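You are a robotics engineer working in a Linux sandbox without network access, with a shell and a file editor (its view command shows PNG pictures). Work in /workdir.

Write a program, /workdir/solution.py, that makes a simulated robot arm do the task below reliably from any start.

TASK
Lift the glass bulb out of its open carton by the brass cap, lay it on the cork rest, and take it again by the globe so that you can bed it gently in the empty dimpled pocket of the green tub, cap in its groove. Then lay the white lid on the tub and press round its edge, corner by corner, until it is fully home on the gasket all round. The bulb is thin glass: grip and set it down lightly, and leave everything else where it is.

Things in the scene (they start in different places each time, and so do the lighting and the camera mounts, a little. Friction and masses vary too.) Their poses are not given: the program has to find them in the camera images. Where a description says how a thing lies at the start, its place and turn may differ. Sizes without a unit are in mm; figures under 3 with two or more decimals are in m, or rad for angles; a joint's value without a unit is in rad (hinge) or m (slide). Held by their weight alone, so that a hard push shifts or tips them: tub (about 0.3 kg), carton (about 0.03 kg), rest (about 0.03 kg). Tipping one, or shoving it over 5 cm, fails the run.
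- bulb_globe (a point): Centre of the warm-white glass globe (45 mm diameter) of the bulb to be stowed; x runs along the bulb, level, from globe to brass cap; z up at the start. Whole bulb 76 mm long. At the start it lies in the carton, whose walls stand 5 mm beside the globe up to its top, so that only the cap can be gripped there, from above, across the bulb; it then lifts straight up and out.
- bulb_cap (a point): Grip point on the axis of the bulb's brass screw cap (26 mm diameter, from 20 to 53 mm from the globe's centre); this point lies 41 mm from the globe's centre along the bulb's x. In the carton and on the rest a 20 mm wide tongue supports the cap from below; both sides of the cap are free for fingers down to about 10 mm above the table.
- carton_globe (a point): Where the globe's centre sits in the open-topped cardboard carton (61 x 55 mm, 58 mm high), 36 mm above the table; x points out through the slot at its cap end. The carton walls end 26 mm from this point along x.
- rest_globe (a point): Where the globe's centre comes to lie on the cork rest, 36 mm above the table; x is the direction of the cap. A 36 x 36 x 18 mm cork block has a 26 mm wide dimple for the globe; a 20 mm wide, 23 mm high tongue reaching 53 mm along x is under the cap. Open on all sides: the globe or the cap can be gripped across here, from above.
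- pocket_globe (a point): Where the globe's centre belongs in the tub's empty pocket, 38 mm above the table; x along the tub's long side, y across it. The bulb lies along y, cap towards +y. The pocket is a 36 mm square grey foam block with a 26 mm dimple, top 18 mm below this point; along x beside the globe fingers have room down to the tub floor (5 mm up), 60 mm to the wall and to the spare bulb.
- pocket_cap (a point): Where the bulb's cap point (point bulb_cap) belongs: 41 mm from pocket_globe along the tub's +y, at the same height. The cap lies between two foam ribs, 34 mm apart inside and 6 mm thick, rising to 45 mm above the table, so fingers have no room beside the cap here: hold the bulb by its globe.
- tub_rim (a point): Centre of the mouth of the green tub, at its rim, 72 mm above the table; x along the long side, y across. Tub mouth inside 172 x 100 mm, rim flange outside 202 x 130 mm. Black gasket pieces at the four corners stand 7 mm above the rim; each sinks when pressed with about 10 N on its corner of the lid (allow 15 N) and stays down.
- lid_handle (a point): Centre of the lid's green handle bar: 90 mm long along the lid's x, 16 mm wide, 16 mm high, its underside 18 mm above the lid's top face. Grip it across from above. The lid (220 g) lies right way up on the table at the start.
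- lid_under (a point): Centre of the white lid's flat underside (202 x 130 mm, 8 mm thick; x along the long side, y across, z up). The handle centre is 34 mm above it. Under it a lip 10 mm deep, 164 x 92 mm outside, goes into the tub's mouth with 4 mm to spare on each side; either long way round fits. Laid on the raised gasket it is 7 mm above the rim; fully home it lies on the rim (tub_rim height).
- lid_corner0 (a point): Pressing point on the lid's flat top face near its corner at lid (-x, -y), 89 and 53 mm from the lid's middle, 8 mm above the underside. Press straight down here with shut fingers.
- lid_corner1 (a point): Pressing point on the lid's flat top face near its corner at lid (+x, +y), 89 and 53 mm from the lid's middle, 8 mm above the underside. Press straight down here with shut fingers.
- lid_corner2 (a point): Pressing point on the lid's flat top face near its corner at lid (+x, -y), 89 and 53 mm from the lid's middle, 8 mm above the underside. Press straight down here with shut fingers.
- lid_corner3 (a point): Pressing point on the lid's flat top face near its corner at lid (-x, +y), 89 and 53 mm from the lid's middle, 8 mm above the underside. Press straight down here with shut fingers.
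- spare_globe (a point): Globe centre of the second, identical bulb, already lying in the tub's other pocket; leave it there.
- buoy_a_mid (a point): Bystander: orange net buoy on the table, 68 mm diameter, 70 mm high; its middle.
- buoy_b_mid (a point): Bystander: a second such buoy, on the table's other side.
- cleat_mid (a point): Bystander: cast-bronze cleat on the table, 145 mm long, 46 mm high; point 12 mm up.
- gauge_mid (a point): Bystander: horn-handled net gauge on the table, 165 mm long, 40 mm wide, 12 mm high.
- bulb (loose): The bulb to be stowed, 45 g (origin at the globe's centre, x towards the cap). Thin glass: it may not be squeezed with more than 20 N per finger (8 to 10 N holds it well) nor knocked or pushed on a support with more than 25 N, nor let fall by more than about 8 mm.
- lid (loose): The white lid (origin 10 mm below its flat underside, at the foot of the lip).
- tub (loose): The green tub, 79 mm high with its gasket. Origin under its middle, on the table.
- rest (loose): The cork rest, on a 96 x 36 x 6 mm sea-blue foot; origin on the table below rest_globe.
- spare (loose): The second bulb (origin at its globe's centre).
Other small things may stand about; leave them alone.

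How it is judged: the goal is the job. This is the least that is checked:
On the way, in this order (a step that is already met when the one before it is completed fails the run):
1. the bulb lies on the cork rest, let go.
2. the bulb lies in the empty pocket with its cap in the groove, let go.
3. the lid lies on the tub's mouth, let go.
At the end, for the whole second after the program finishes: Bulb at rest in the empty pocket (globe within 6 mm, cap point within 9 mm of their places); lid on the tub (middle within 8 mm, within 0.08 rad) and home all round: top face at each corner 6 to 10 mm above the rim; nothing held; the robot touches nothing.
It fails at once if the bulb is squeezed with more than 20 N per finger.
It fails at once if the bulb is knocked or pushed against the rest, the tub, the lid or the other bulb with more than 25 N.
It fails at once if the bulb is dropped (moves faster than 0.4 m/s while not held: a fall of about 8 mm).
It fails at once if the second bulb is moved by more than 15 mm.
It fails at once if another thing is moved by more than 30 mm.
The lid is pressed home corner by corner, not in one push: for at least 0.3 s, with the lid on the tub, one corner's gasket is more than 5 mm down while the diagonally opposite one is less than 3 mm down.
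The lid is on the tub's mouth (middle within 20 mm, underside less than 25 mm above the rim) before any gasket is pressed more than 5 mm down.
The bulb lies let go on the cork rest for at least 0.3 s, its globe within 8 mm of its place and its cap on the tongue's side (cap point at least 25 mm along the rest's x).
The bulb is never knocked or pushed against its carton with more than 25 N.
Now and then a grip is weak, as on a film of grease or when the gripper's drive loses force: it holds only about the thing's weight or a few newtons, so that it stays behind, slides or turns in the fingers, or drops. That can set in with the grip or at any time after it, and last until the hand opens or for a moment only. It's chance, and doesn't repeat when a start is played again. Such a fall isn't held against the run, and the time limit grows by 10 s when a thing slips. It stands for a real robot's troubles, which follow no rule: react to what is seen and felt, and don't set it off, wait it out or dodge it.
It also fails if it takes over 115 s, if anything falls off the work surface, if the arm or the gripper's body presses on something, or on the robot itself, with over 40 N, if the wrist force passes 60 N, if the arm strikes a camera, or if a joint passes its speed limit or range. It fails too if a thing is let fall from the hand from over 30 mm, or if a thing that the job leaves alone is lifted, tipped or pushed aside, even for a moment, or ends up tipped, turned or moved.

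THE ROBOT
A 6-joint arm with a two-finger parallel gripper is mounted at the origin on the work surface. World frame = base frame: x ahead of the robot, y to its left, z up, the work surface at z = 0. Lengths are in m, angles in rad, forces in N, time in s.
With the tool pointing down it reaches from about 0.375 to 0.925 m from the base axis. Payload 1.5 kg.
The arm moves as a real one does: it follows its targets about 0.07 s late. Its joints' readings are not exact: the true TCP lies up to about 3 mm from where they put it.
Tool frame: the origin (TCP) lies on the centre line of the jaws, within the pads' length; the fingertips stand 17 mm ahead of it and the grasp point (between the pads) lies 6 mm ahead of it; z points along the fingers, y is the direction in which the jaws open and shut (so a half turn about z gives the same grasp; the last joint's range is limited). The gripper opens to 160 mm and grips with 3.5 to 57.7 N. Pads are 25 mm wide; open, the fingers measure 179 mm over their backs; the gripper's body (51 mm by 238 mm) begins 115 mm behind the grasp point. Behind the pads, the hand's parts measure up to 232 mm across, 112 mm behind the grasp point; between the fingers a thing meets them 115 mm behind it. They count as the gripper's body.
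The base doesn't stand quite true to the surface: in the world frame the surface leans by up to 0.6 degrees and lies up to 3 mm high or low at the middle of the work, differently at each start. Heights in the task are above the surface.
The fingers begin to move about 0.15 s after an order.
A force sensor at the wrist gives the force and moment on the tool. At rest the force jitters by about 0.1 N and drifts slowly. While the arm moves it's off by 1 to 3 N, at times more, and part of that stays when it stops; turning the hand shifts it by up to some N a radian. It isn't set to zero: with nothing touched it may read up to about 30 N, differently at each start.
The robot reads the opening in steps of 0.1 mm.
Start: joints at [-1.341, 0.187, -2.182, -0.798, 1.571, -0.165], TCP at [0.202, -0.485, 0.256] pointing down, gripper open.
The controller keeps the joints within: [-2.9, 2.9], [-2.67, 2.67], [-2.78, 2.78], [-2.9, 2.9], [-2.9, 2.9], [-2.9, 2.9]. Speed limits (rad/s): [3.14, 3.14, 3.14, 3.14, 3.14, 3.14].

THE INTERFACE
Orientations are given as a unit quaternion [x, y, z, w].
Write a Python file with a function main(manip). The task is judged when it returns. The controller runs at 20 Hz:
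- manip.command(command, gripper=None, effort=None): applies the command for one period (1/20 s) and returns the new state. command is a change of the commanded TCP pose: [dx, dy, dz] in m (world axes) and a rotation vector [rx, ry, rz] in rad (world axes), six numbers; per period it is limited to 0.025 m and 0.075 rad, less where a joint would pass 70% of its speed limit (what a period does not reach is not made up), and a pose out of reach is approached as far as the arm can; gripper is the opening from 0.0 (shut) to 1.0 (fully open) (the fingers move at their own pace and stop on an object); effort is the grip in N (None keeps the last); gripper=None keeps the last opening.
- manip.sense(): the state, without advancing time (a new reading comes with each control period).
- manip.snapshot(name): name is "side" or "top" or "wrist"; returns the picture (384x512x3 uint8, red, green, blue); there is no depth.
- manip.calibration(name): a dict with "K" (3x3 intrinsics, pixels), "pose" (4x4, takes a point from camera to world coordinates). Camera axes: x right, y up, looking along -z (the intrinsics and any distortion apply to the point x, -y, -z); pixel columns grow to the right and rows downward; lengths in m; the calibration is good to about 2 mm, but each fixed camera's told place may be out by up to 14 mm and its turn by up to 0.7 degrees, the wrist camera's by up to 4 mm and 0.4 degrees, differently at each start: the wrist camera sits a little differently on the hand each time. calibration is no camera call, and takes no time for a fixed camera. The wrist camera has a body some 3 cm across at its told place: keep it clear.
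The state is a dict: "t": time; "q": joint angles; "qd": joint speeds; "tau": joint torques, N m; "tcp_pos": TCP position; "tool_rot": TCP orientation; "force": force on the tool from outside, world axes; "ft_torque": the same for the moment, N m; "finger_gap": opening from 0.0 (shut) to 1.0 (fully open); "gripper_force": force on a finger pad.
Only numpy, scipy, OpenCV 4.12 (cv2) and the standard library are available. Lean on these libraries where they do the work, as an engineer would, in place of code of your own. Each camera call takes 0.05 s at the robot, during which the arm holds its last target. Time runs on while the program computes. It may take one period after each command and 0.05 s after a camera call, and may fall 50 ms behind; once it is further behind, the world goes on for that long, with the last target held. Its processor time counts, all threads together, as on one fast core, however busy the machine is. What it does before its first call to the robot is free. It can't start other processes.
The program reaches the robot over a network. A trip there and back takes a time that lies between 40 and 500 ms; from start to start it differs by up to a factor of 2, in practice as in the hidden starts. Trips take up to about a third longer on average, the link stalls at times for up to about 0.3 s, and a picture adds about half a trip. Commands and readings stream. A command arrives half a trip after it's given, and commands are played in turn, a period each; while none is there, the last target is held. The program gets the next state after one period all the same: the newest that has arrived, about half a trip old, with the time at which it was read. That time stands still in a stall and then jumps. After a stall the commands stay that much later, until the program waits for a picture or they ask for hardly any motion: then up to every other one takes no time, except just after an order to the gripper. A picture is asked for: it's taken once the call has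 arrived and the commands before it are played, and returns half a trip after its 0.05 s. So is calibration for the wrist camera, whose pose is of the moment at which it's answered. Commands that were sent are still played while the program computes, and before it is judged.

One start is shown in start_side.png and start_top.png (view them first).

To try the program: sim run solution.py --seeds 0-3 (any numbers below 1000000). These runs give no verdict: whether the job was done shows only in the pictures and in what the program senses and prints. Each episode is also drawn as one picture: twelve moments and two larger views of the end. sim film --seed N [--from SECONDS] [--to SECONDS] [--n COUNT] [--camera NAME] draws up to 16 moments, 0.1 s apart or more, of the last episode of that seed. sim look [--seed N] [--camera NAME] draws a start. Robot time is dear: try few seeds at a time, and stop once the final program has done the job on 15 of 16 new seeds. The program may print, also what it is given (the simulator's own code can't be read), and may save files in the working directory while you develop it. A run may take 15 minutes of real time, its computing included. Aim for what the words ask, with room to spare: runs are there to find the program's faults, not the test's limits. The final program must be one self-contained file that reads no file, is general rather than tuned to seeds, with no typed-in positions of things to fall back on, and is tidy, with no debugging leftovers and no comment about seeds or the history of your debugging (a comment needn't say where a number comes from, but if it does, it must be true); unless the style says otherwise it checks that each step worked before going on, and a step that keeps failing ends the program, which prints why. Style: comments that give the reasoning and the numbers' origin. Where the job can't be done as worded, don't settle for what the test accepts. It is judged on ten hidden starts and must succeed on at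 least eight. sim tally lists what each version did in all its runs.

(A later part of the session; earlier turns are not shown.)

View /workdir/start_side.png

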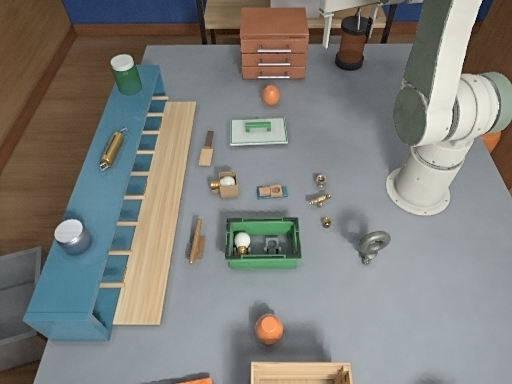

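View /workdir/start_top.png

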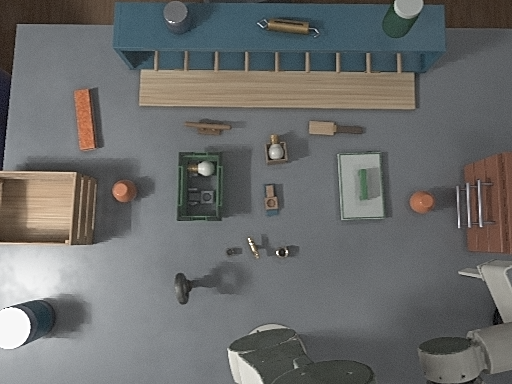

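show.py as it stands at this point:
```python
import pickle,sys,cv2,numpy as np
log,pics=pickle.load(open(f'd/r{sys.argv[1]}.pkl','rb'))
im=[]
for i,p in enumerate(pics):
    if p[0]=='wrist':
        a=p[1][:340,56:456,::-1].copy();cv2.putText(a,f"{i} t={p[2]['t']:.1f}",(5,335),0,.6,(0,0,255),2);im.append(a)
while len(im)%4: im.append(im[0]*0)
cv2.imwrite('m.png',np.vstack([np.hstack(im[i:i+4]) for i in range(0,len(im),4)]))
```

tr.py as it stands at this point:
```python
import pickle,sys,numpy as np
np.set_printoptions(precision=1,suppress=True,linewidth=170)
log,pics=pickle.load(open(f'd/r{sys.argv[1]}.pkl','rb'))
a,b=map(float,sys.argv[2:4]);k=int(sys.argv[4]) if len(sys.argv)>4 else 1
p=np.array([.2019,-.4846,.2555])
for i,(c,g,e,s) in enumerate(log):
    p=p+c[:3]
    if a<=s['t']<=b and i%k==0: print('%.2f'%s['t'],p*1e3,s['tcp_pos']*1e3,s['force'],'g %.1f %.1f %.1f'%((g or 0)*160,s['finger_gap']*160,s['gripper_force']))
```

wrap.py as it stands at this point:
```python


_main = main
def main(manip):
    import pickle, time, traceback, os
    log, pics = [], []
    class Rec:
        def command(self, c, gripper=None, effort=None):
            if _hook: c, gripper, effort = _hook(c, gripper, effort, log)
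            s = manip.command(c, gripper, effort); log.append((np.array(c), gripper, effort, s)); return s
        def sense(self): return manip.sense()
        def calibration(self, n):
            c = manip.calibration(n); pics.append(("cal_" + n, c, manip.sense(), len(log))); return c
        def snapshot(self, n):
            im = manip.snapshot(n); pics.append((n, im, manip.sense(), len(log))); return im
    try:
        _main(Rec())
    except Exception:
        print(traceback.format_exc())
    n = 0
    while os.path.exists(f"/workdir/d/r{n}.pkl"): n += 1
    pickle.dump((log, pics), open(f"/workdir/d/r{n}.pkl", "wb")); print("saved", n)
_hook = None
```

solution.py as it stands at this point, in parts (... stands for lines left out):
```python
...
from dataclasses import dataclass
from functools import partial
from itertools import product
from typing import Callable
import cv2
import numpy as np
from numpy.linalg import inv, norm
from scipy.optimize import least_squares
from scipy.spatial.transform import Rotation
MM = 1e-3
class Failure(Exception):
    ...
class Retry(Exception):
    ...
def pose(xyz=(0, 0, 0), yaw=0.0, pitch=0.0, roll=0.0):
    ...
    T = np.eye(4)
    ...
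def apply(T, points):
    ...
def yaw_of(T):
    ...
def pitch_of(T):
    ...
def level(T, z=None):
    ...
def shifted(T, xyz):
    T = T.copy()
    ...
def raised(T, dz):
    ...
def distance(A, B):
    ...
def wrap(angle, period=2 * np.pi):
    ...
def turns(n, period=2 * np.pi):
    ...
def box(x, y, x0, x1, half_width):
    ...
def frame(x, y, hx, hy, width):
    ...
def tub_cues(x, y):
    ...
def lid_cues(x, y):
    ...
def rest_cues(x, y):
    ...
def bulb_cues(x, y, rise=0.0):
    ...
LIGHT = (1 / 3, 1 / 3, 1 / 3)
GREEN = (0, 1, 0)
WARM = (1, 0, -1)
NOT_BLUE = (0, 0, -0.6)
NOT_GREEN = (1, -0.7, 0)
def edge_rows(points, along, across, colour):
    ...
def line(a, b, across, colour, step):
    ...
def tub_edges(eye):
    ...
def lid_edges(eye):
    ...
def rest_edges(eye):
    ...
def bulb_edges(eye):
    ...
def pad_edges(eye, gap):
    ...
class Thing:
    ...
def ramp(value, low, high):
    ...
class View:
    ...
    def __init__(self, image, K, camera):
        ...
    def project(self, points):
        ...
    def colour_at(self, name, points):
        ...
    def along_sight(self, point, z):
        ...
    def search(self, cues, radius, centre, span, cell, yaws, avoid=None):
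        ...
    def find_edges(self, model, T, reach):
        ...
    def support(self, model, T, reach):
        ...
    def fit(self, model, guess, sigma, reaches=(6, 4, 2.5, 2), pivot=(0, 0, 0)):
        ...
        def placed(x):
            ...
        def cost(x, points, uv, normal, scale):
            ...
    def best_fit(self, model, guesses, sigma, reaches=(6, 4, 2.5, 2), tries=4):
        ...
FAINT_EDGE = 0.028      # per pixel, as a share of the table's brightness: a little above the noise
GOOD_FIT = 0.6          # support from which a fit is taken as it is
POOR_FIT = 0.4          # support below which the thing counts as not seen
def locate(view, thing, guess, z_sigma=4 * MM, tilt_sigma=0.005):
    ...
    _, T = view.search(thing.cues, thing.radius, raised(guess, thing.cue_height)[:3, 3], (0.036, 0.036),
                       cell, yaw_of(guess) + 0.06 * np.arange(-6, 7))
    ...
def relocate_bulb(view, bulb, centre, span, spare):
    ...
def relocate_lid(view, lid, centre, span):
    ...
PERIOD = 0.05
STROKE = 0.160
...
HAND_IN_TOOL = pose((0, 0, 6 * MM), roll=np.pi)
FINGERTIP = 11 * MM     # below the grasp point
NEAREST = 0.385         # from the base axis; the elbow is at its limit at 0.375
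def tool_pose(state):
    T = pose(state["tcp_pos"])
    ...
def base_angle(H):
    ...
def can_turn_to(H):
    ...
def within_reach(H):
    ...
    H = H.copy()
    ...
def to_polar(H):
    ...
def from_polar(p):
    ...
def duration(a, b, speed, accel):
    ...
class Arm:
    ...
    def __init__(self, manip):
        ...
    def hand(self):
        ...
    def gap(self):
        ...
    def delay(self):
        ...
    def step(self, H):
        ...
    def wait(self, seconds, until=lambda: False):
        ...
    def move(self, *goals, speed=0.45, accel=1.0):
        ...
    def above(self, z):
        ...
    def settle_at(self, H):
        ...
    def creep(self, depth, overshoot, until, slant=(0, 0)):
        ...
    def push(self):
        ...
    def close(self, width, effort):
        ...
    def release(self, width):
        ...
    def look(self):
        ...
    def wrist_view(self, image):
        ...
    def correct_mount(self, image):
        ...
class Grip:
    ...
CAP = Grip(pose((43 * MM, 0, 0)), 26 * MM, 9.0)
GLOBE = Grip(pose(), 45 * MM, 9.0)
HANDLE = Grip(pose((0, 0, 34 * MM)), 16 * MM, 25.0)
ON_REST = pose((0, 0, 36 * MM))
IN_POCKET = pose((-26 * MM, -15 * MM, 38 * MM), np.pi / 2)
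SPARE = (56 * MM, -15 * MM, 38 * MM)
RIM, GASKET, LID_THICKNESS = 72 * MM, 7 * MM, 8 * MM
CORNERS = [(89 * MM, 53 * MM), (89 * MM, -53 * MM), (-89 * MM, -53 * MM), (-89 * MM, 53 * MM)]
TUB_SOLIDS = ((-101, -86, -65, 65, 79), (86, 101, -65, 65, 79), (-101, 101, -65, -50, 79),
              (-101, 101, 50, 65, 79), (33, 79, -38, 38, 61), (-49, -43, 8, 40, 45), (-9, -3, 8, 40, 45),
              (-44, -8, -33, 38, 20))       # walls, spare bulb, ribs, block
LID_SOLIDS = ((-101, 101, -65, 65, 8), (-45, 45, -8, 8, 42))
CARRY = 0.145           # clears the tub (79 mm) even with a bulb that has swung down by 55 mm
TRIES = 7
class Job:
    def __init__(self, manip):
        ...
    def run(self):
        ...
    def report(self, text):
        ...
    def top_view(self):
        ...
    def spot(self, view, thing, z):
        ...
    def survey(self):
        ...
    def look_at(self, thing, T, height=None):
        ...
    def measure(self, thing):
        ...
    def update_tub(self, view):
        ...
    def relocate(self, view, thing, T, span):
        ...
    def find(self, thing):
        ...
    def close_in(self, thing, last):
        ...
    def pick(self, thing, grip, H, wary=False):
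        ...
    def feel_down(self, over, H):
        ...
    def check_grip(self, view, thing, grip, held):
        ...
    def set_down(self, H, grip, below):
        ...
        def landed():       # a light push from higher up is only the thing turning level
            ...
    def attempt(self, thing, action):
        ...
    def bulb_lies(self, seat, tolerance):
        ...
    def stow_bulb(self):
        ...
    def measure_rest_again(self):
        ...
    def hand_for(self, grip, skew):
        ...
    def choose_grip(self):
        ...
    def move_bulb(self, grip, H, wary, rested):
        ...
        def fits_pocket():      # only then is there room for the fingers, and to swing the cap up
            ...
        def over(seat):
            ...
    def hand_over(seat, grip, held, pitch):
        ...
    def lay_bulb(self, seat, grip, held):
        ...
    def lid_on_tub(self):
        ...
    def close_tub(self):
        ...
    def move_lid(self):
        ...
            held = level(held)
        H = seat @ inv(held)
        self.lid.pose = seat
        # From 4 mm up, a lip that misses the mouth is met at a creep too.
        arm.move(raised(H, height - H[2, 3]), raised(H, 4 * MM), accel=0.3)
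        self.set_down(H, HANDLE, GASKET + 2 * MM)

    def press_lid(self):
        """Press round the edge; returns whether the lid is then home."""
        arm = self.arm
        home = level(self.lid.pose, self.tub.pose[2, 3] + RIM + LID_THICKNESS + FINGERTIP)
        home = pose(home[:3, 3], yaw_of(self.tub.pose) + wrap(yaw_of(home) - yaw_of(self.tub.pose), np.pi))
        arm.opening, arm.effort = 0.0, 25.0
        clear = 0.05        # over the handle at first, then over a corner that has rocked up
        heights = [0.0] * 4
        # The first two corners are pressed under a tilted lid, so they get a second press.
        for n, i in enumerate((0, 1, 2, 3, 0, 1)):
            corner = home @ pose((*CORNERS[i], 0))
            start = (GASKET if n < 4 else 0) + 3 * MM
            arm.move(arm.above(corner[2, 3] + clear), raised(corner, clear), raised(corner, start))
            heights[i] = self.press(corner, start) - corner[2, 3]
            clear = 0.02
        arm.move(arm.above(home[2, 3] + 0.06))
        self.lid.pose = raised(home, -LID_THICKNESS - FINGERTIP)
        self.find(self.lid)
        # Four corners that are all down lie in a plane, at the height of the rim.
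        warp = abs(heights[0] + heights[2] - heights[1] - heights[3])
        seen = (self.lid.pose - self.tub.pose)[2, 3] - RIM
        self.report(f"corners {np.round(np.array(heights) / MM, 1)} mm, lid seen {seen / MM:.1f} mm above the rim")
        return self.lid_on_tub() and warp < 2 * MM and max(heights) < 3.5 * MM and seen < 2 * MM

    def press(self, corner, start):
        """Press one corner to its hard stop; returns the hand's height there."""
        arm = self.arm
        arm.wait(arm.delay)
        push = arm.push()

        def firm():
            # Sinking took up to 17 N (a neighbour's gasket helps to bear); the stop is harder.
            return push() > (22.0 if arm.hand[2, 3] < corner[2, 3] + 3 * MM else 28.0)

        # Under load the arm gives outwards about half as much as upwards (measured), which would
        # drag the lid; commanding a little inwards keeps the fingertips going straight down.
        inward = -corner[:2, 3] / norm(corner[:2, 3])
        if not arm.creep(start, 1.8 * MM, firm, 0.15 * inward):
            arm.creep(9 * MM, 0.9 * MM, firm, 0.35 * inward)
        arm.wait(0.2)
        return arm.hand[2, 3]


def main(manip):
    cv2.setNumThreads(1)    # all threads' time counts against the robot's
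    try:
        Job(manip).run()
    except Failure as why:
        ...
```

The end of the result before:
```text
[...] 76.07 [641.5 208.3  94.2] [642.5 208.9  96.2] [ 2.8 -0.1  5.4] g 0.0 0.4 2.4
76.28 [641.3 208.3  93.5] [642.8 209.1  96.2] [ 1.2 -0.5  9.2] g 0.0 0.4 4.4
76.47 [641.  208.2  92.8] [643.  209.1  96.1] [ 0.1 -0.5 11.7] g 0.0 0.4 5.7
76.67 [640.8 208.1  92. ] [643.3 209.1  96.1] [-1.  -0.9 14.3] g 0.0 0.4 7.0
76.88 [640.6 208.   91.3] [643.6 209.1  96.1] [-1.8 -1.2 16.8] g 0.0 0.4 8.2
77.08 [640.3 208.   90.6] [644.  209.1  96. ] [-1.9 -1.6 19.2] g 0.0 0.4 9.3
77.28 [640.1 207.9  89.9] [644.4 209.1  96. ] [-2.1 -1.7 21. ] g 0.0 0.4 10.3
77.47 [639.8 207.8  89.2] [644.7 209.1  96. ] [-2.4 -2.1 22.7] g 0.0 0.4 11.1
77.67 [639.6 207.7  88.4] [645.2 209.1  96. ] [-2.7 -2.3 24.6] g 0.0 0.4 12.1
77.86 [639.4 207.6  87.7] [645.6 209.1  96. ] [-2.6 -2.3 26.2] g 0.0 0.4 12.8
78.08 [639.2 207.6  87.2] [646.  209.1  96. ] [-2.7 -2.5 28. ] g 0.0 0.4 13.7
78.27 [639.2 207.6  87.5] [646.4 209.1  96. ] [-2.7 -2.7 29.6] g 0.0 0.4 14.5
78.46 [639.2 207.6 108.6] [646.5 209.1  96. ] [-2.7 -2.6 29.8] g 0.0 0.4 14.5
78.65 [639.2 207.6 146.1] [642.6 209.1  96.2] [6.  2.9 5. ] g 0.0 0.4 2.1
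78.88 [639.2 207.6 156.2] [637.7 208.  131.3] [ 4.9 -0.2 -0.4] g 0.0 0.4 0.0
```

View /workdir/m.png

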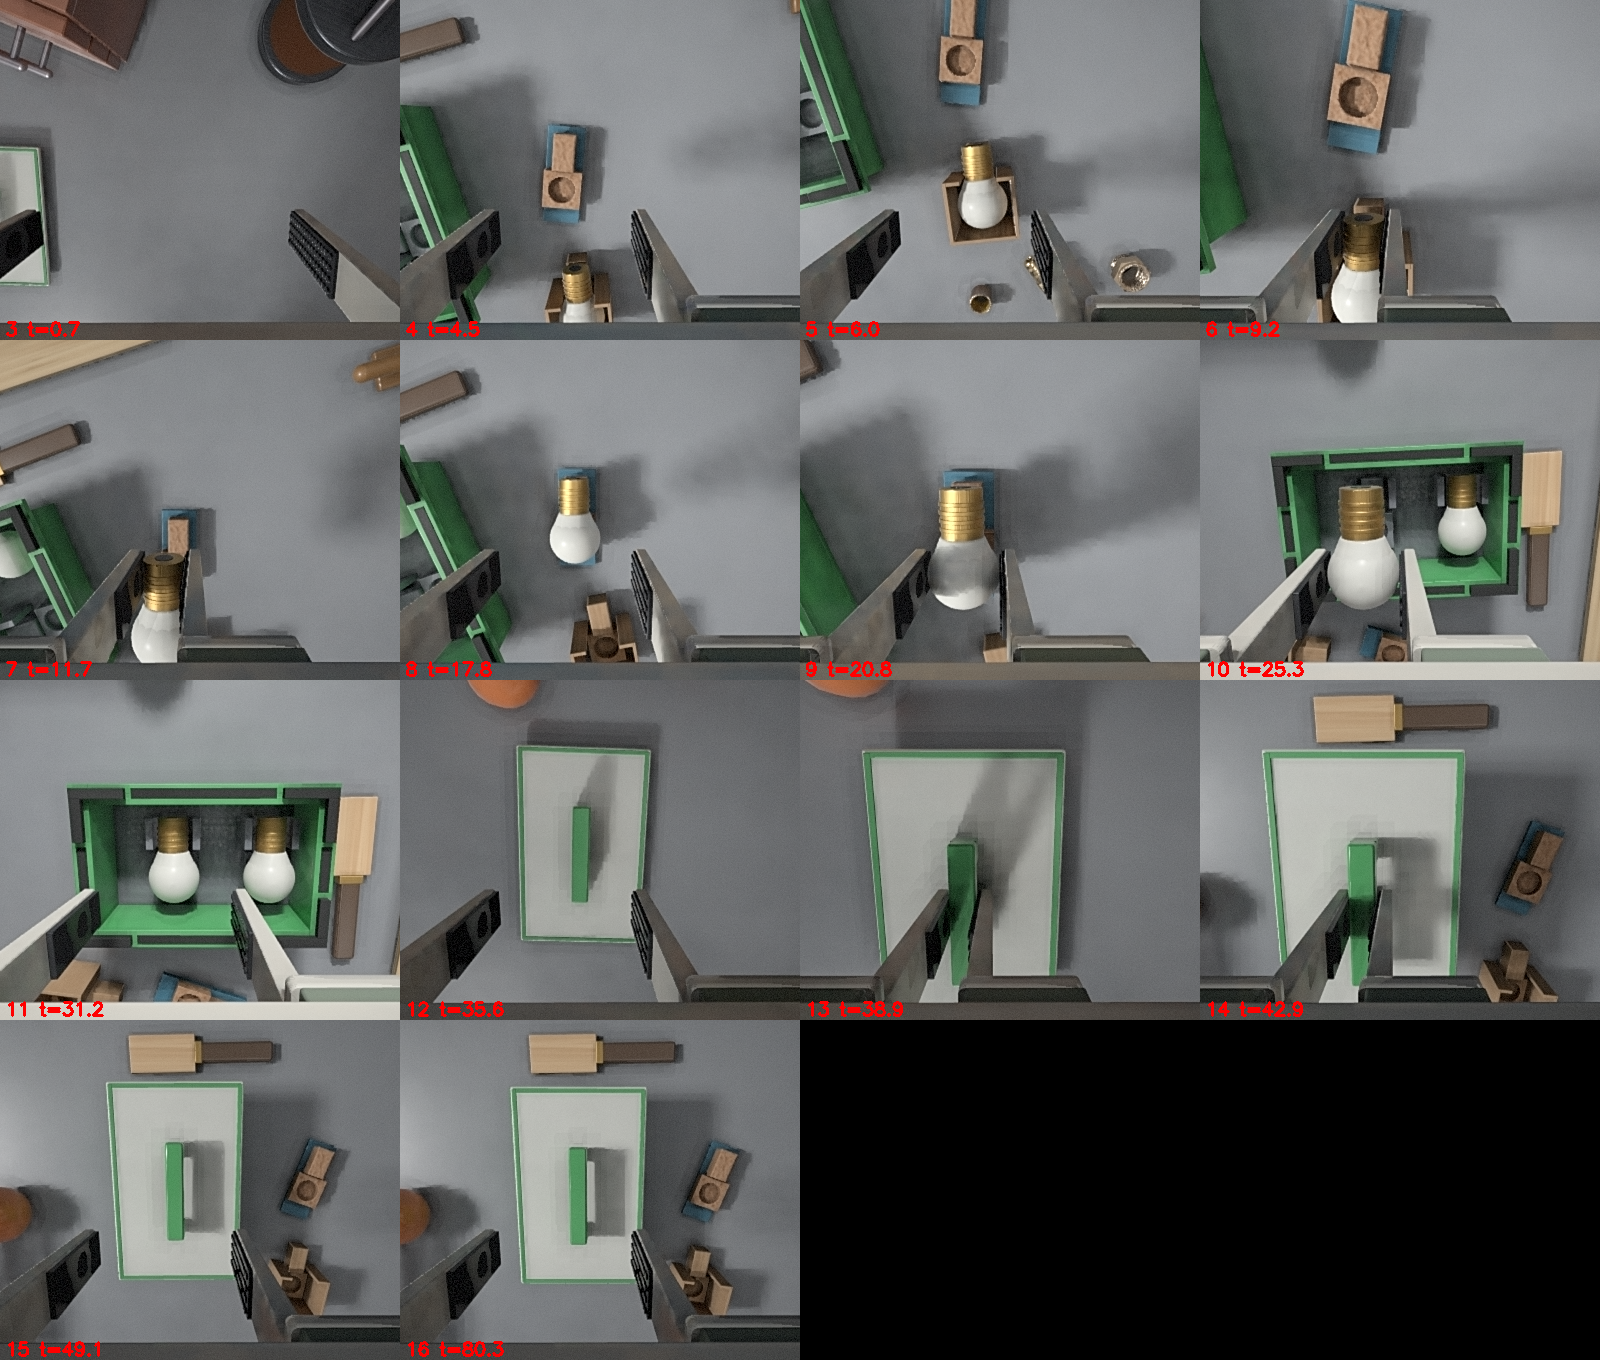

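```bash
cd /workdir; python3 - <<'E'
s=open('solution.py').read()
a=s.index('    def press_lid');b=s.index('def main(')
s=s[:a]+'''    def press_lid(self):
        """Press round the edge; returns whether the lid is then home."""
        arm = self.arm
        tub = self.tub.pose
        yaw = yaw_of(tub) + wrap(yaw_of(self.lid.pose) - yaw_of(tub), np.pi)
        self.lid.pose = pose((*self.lid.pose[:2, 3], tub[2, 3] + RIM), yaw)
        corners = [self.lid.pose @ pose((x, y, LID_THICKNESS + FINGERTIP)) for x, y in CORNERS]
        push = arm.push()
        arm.opening, arm.effort = 0.0, 25.0
        heights = np.zeros(4)
        # The first corner is pressed under a tilted lid, so the round ends there again.
        for n, i in enumerate((0, 1, 2, 3, 0)):
            clear = 0.05 if n == 0 else 0.018       # over the handle; over a corner that has rocked up
            arm.move(arm.above(corners[i][2, 3] + clear), raised(corners[i], clear))
            arm.move(raised(corners[i], (GASKET if n < 4 else 0) + 3 * MM), accel=0.3)
            heights[i] = self.press(corners[i], push) - corners[i][2, 3]
        arm.move(arm.above(corners[0][2, 3] + 0.06))
        self.find(self.lid)
        # Four corners that are all down lie in a plane at the rim's height, which the camera gave
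        # to about 2 mm.  The lid can only be that low with its lip in the mouth.
        warp = abs(heights @ (1, -1, 1, -1))
        seen = (self.lid.pose - tub)[2, 3] - RIM
        self.report(f"corners felt at {np.round(heights / MM, 1)} mm, lid seen at {seen / MM:.1f} mm")
        return warp < 2.5 * MM and heights.max() < 3.5 * MM and abs(seen + MM) < 3.5 * MM

    def press(self, corner, push):
        """Press one corner to its hard stop; returns the hand's height there."""
        arm = self.arm

        def firm():
            # Sinking a gasket took up to 17 N; push harder only if it isn't down yet.
            return push() > (20.0 if arm.hand[2, 3] < corner[2, 3] + 2.5 * MM else 27.0)

        # Under load the arm gives outwards as well as upwards, which drags the lid; commanding
        # a little inwards keeps the fingertips going straighter down.
        inward = -corner[:2, 3] / norm(corner[:2, 3])
        if not arm.creep(arm.goal[2, 3] - corner[2, 3] + 1.5 * MM, 2.0 * MM, firm, 0.2 * inward):
            arm.creep(11 * MM, 1.2 * MM, firm, 0.5 * inward)
        arm.wait(0.15)
        return arm.hand[2, 3]


'''+s[b:]
open('solution.py','w').write(s)
E
cat > wrap.py <<'E'


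_main = main
def main(manip):
    import pickle, traceback, os, json
    log, pics, J = [], [], []
    n = 0
    while os.path.exists(f"/workdir/d/r{n}.pkl"): n += 1
    open(f"/workdir/d/r{n}.pkl", "wb").close()
    plan = json.load(open("/workdir/plan.json")).get(str(n), [])
    print("record", n, plan)
    init = Job.__init__
    def _init(self, m): J.append(self); init(self, m)
    Job.__init__ = _init
    cg = Job.check_grip
    def _cg(self, view, thing, grip, held):
        T, s = cg(self, view, thing, grip, held)
        if s: print("   held", len(pics) - 1, (T[:3, 3] * 1e3).round(1), round(pitch_of(T), 2), round(yaw_of(T), 2))
        return T, s
    Job.check_grip = _cg
    fd = Job.find
    def _fd(self, thing):
        fd(self, thing); T = thing.pose
        print("   found", len(pics) - 1, thing.name, (T[:3, 3] * 1e3).round(1), round(yaw_of(T), 2), round(pitch_of(T), 2), "t", round(self.arm.state["t"], 1))
    if plan: Job.find = _fd
    H = dict(count=0, k=0, was=None)
    def hook(g):
        w = J[0].arm.holding
        if w and not H["was"]: H["count"] += 1; H["k"] = 0
        H["was"] = w; H["k"] += 1
        for grasp, t0, dur, extra in plan:
            if w and grasp == H["count"] and t0 <= H["k"] * .05 < t0 + dur: return (w + extra * 1e-3) / .16
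        return g
    def save(): pickle.dump((log, pics), open(f"/workdir/d/r{n}.pkl", "wb"))
    class Rec:
        def command(self, c, gripper=None, effort=None):
            gripper = hook(gripper)
            s = manip.command(c, gripper, effort); log.append((np.array(c), gripper, effort, s))
            if s["t"] > 112 and len(log) % 20 == 0: save()
            return s
        def sense(self): return manip.sense()
        def calibration(self, n):
            c = manip.calibration(n); pics.append(("cal_" + n, c, manip.sense(), len(log))); return c
        def snapshot(self, n):
            im = manip.snapshot(n); pics.append((n, im, manip.sense(), len(log))); return im
    try:
        _main(Rec())
    except Exception:
        print(traceback.format_exc())
    finally:
        save()
E
ls d; echo '{"2":[[1,1.9,0.45,0.1],[2,2.2,0.45,0.1],[3,2.4,0.6,2.0]]}' > plan.json; cat solution.py wrap.py > dev.py; sim run dev.py --seeds 4
```

```text
X1.pkl
e2.pkl
r0.pkl
r1.pkl
seed 4: ran (76.56 s, 2.29 s of it while the program computed)
  peaks (forces smoothed over 0.04 s; joint_speed as a share of its limit): {'wrist_N': 28.77, 'joint_speed': 0.69}
  printed:
    record 2 [[1, 1.9, 0.45, 0.1], [2, 2.2, 0.45, 0.1], [3, 2.4, 0.6, 2.0]]
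       found 5 bulb [620.7 -22.   40.4] 0.29 -0.0 t 6.0
     11.4 s  bulb: it slipped out of the fingers
       found 8 bulb [400.5  16.   26.5] 3.1 0.16 t 17.6
     24.1 s  bulb: it slipped out of the fingers
       found 12 bulb [349.6 -39.9  26.5] -1.27 0.23 t 28.4
     35.3 s  bulb: it slipped out of the fingers
       found 16 bulb [352.8  26.9  26.5] 2.93 0.27 t 41.4
     45.2 s  bulb: the fingers didn't close on it
       found 17 bulb [348.7  26.3  26.7] -3.08 0.0 t 47.1
       held 18 [ 2.1 -0.2  1.4] 0.44 0.61
     52.1 s  bulb: it didn't come up with the fingers
       found 19 bulb [345.3  26.   26.8] -3.01 0.0 t 60.9
     66.0 s  bulb: something is in the fingers' way
       found 20 bulb [345.4  26.7  26.9] -3.04 0.0 t 67.8
     72.8 s  bulb: something is in the fingers' way
       found 21 bulb [324.7  32.8  26.9] -2.38 0.0 t 75.1
    Stopped: the bulb isn't in its pocket after several tries.
seed 4 drawn, picture: /workdir/pics/film_7_4.png
1 run
```

```bash
cd /workdir; python3 show.py 2; python3 tr.py 2 10.3 11.8 2;  echo; python3 tr.py 2 43 45.5 2; echo;  python3 tr.py 2 60.9 67 4
```

View /workdir/m.png

```text
10.31 [629.8   4.  151. ] [661.1  -9.2 152. ] [-9.9 -2.3 -4.1] g 21.0 25.7 9.0
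10.41 [608.4  12.2 151. ] [653.1  -6.4 152.4] [-10.3  -2.1  -5.2] g 21.0 25.7 9.0
10.51 [584.6  20.6 151. ] [637.5  -0.3 149.6] [-11.   -2.4  -6.8] g 26.1 25.7 9.0
10.60 [561.1  28.1 151. ] [620.4   6.7 149.4] [-12.9  -2.2  -6. ] g 26.1 25.7 9.0
10.72 [540.9  34.  151. ] [598.2  14.8 150.5] [-10.4  -3.8  -5. ] g 26.1 25.7 9.0
10.81 [526.1  38.  151. ] [575.5  23.  150.4] [-11.4  -2.4  -5.9] g 26.1 25.7 9.0
10.90 [517.8  40.1 151. ] [554.3  29.7 150.6] [-12.7  -1.8  -4.7] g 26.1 26.1 0.0
11.01 [515.   40.8 151. ] [534.   35.6 151. ] [-12.4  -1.3  -4.3] g 21.0 26.1 0.0
11.11 [514.9  40.9 151. ] [521.3  39.  151.1] [-12.5  -1.8  -4.7] g 21.0 26.1 0.0
11.18 [514.9  40.9 151. ] [516.7  40.2 151.2] [-12.3  -1.9  -4.6] g 21.0 26.1 0.0
11.31 [514.9  40.9 151. ] [515.1  40.6 151.5] [-11.3  -2.   -5. ] g 21.0 23.1 0.0
11.40 [514.9  40.9 151. ] [515.4  40.7 151.7] [-11.4  -1.7  -4.5] g 41.0 21.3 0.0
11.52 [514.9  40.9 152.9] [515.3  40.6 151.3] [-11.3  -1.8  -4.8] g 160.0 21.0 0.0
11.58 [514.9  40.8 162.9] [515.2  40.6 151.2] [-11.5  -2.   -4.7] g 160.0 21.0 0.0
11.70 [515.   40.8 182. ] [515.2  40.6 151.2] [-11.5  -1.9  -4.9] g 160.0 24.3 0.0
11.78 [515.1  40.8 205.6] [513.6  40.7 151.7] [-11.2  -2.2  -6.3] g 160.0 38.1 0.0

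43.02 [339.8  27.4  43.9] [392.4  33.8  89.9] [-12.1   3.3  -4.5] g 60.0 60.0 0.0
43.09 [339.8  27.4  35.8] [392.   33.7  79.5] [-11.3   3.9  -4.9] g 60.0 60.0 0.0
43.23 [339.8  27.4  32.4] [391.   33.8  58.6] [-12.3   2.9  -5.7] g 60.0 60.0 0.0
43.31 [339.8  27.4  32. ] [390.5  33.8  48.2] [-11.8   2.8  -5.9] g 60.0 60.0 0.0
43.42 [339.8  27.4  32. ] [390.3  33.8  39.7] [-11.6   3.3  -5.5] g 56.0 60.0 0.1
43.52 [339.8  27.4  32. ] [390.4  33.8  38.8] [-11.8   3.3  -5.5] g 52.0 60.0 0.0
43.62 [339.8  27.4  32. ] [390.6  33.7  40.2] [-11.8   3.3  -4.9] g 48.0 60.0 0.0
43.73 [339.8  27.4  32. ] [390.3  33.7  40.9] [-11.6   3.4  -5.1] g 44.0 58.8 0.0
43.83 [339.8  27.4  32. ] [390.   33.7  41.1] [-11.3   3.2  -4.8] g 40.0 55.1 0.1
43.92 [339.8  27.4  32. ] [389.8  33.7  41.1] [-11.3   3.3  -5. ] g 40.0 51.4 0.1
44.02 [339.8  27.4  32. ] [389.6  33.7  41.1] [-11.4   3.4  -5.1] g 40.0 47.1 0.0
44.12 [339.8  27.4  32. ] [389.5  33.7  41.1] [-11.4   3.2  -5. ] g 40.0 43.3 0.0
44.22 [339.8  27.4  32. ] [389.5  33.7  41.1] [-11.6   3.3  -5.3] g 40.0 40.4 0.0
44.33 [339.8  27.4  32. ] [389.5  33.7  41.1] [-11.5   3.4  -5.3] g 40.0 40.0 0.0
44.42 [339.8  27.4  32. ] [389.5  33.7  41.2] [-11.5   3.4  -5.3] g 40.0 40.0 0.0
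44.52 [339.8  27.4  32. ] [389.5  33.7  41.2] [-11.5   3.3  -5.2] g 40.0 40.0 0.0
44.62 [339.8  27.4  32. ] [389.5  33.7  41.2] [-11.4   3.4  -5.1] g 40.0 40.0 0.0
44.73 [339.8  27.4  32. ] [389.5  33.7  41.2] [-11.5   3.4  -5.2] g 40.0 40.0 0.0
44.83 [339.8  27.4  32. ] [389.5  33.7  41.2] [-11.4   3.5  -5.2] g 59.0 40.0 0.0
44.89 [339.8  27.4  32. ] [389.5  33.7  41.2] [-11.5   3.5  -5.1] g 59.0 40.0 0.0
45.02 [339.8  27.4  32. ] [389.5  33.7  41.2] [-11.4   3.5  -5.1] g 59.0 40.0 0.0
45.12 [339.8  27.4  32. ] [389.5  33.7  41.2] [-11.6   3.4  -5.2] g 59.0 40.0 0.0
45.23 [339.8  27.4  32. ] [389.5  33.7  41.2] [-11.5   3.5  -4.9] g 59.0 52.3 0.0
45.33 [339.8  27.4  33.7] [389.5  33.7  41.2] [-11.5   3.5  -5. ] g 59.0 58.2 0.0
45.43 [339.9  27.4  42.9] [389.5  33.7  41.2] [-11.4   3.5  -5.1] g 59.0 58.9 0.0

60.92 [301.1  20.2 123.2] [437.7   6.5 158.3] [-13.4   3.2  -4.9] g 54.0 85.0 0.0
61.08 [294.1  22.1 119.1] [437.7   6.5 158.3] [-13.3   3.2  -4.8] g 54.0 85.0 0.0
61.29 [271.8  27.8 106.3] [436.8   6.6 158.1] [-12.3   2.9  -4.3] g 54.0 75.3 0.0
61.52 [241.6  34.4  89.2] [416.9  11.7 146.7] [-12.1   2.3  -4.9] g 54.0 54.3 0.0
61.71 [218.   38.7  75.7] [389.5  18.1 131. ] [-12.    2.8  -4.4] g 54.0 54.0 0.0
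61.92 [209.7  40.   70.1] [360.3  23.9 114.1] [-13.3   3.2  -5. ] g 54.0 54.0 0.0
62.12 [209.5  40.1  56.8] [347.5  25.8 106.3] [-13.3   3.2  -4.9] g 54.0 54.0 0.0
62.32 [209.5  40.1  47.7] [348.9  25.6  99.2] [-12.9   2.8  -4.4] g 54.0 54.0 0.0
62.49 [209.5  40.1  47.6] [347.1  25.7  84.4] [-13.    3.1  -6.1] g 54.0 54.0 0.0
62.70 [209.5  40.1  47.6] [346.9  25.8  82.7] [-12.9   3.1  -4.8] g 54.0 54.0 0.0
62.92 [208.6  40.7  46.1] [346.5  25.8  83.2] [-13.    3.   -4.5] g 54.0 54.0 0.0
63.12 [208.6  40.7  44.1] [345.4  25.8  82.4] [-12.9   3.1  -4.7] g 54.0 54.0 0.0
63.32 [208.6  40.7  42.1] [345.2  25.9  79.9] [-13.2   3.   -4.8] g 54.0 54.0 0.0
63.49 [208.6  40.7  40.1] [345.1  25.9  78.1] [-13.    3.1  -4.6] g 54.0 54.0 0.0
63.72 [208.6  40.7  38.1] [345.1  25.9  75.8] [-13.    3.2  -4.6] g 54.0 54.0 0.0
63.92 [208.6  40.7  36.1] [345.1  25.9  73.8] [-12.9   3.2  -4.4] g 54.0 54.0 0.0
64.10 [208.6  40.7  34.1] [345.1  26.   72. ] [-13.2   3.2  -4.9] g 54.0 54.0 0.0
64.33 [208.6  40.7  32.1] [345.1  26.   69.8] [-12.8   3.2  -4.7] g 54.0 54.0 0.0
64.50 [208.6  40.7  30.1] [345.1  26.   68. ] [-12.7   3.4  -4.9] g 54.0 54.0 0.0
64.71 [208.6  40.7  28.1] [345.1  26.   65.9] [-13.    3.3  -4.8] g 54.0 54.0 0.0
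64.92 [208.6  40.7  26.1] [345.1  26.   63.8] [-12.7   3.1  -4.7] g 54.0 54.0 0.0
65.11 [208.6  40.7  24.1] [345.1  26.   61.9] [-13.1   3.2  -4.9] g 54.0 54.0 0.0
65.32 [208.6  40.7  22.1] [345.1  26.   59.8] [-12.9   3.3  -4.6] g 54.0 54.0 0.0
65.52 [208.7  40.7  20.7] [346.   25.7  58.5] [-12.9   2.8   2.5] g 54.0 54.0 2.8
65.70 [209.1  40.8  22.2] [347.8  25.4  57.9] [-11.8   1.8  11.8] g 54.0 54.0 6.2
65.92 [209.5  40.8  23.4] [346.8  24.1  56.9] [-9.2  2.6 17.8] g 54.0 54.0 8.5
66.10 [209.6  40.8  29.9] [346.5  20.8  59.7] [-11.4   3.3  -4.5] g 54.0 54.0 0.0
66.31 [210.1  40.9  64. ] [341.8  20.3  58.3] [-12.6   3.5  -5.2] g 54.0 54.0 0.0
66.51 [210.4  40.9  85. ] [338.3  18.5  80.8] [-12.5   4.1  -5.4] g 54.0 54.0 0.0
66.72 [210.3  40.8  86.1] [345.8  14.8 117.7] [-12.4   3.6  -3.6] g 85.0 54.0 0.0
66.92 [209.9  40.5  91. ] [343.1  14.7 119.5] [-12.5   3.1  -5.7] g 85.0 54.0 0.0
```

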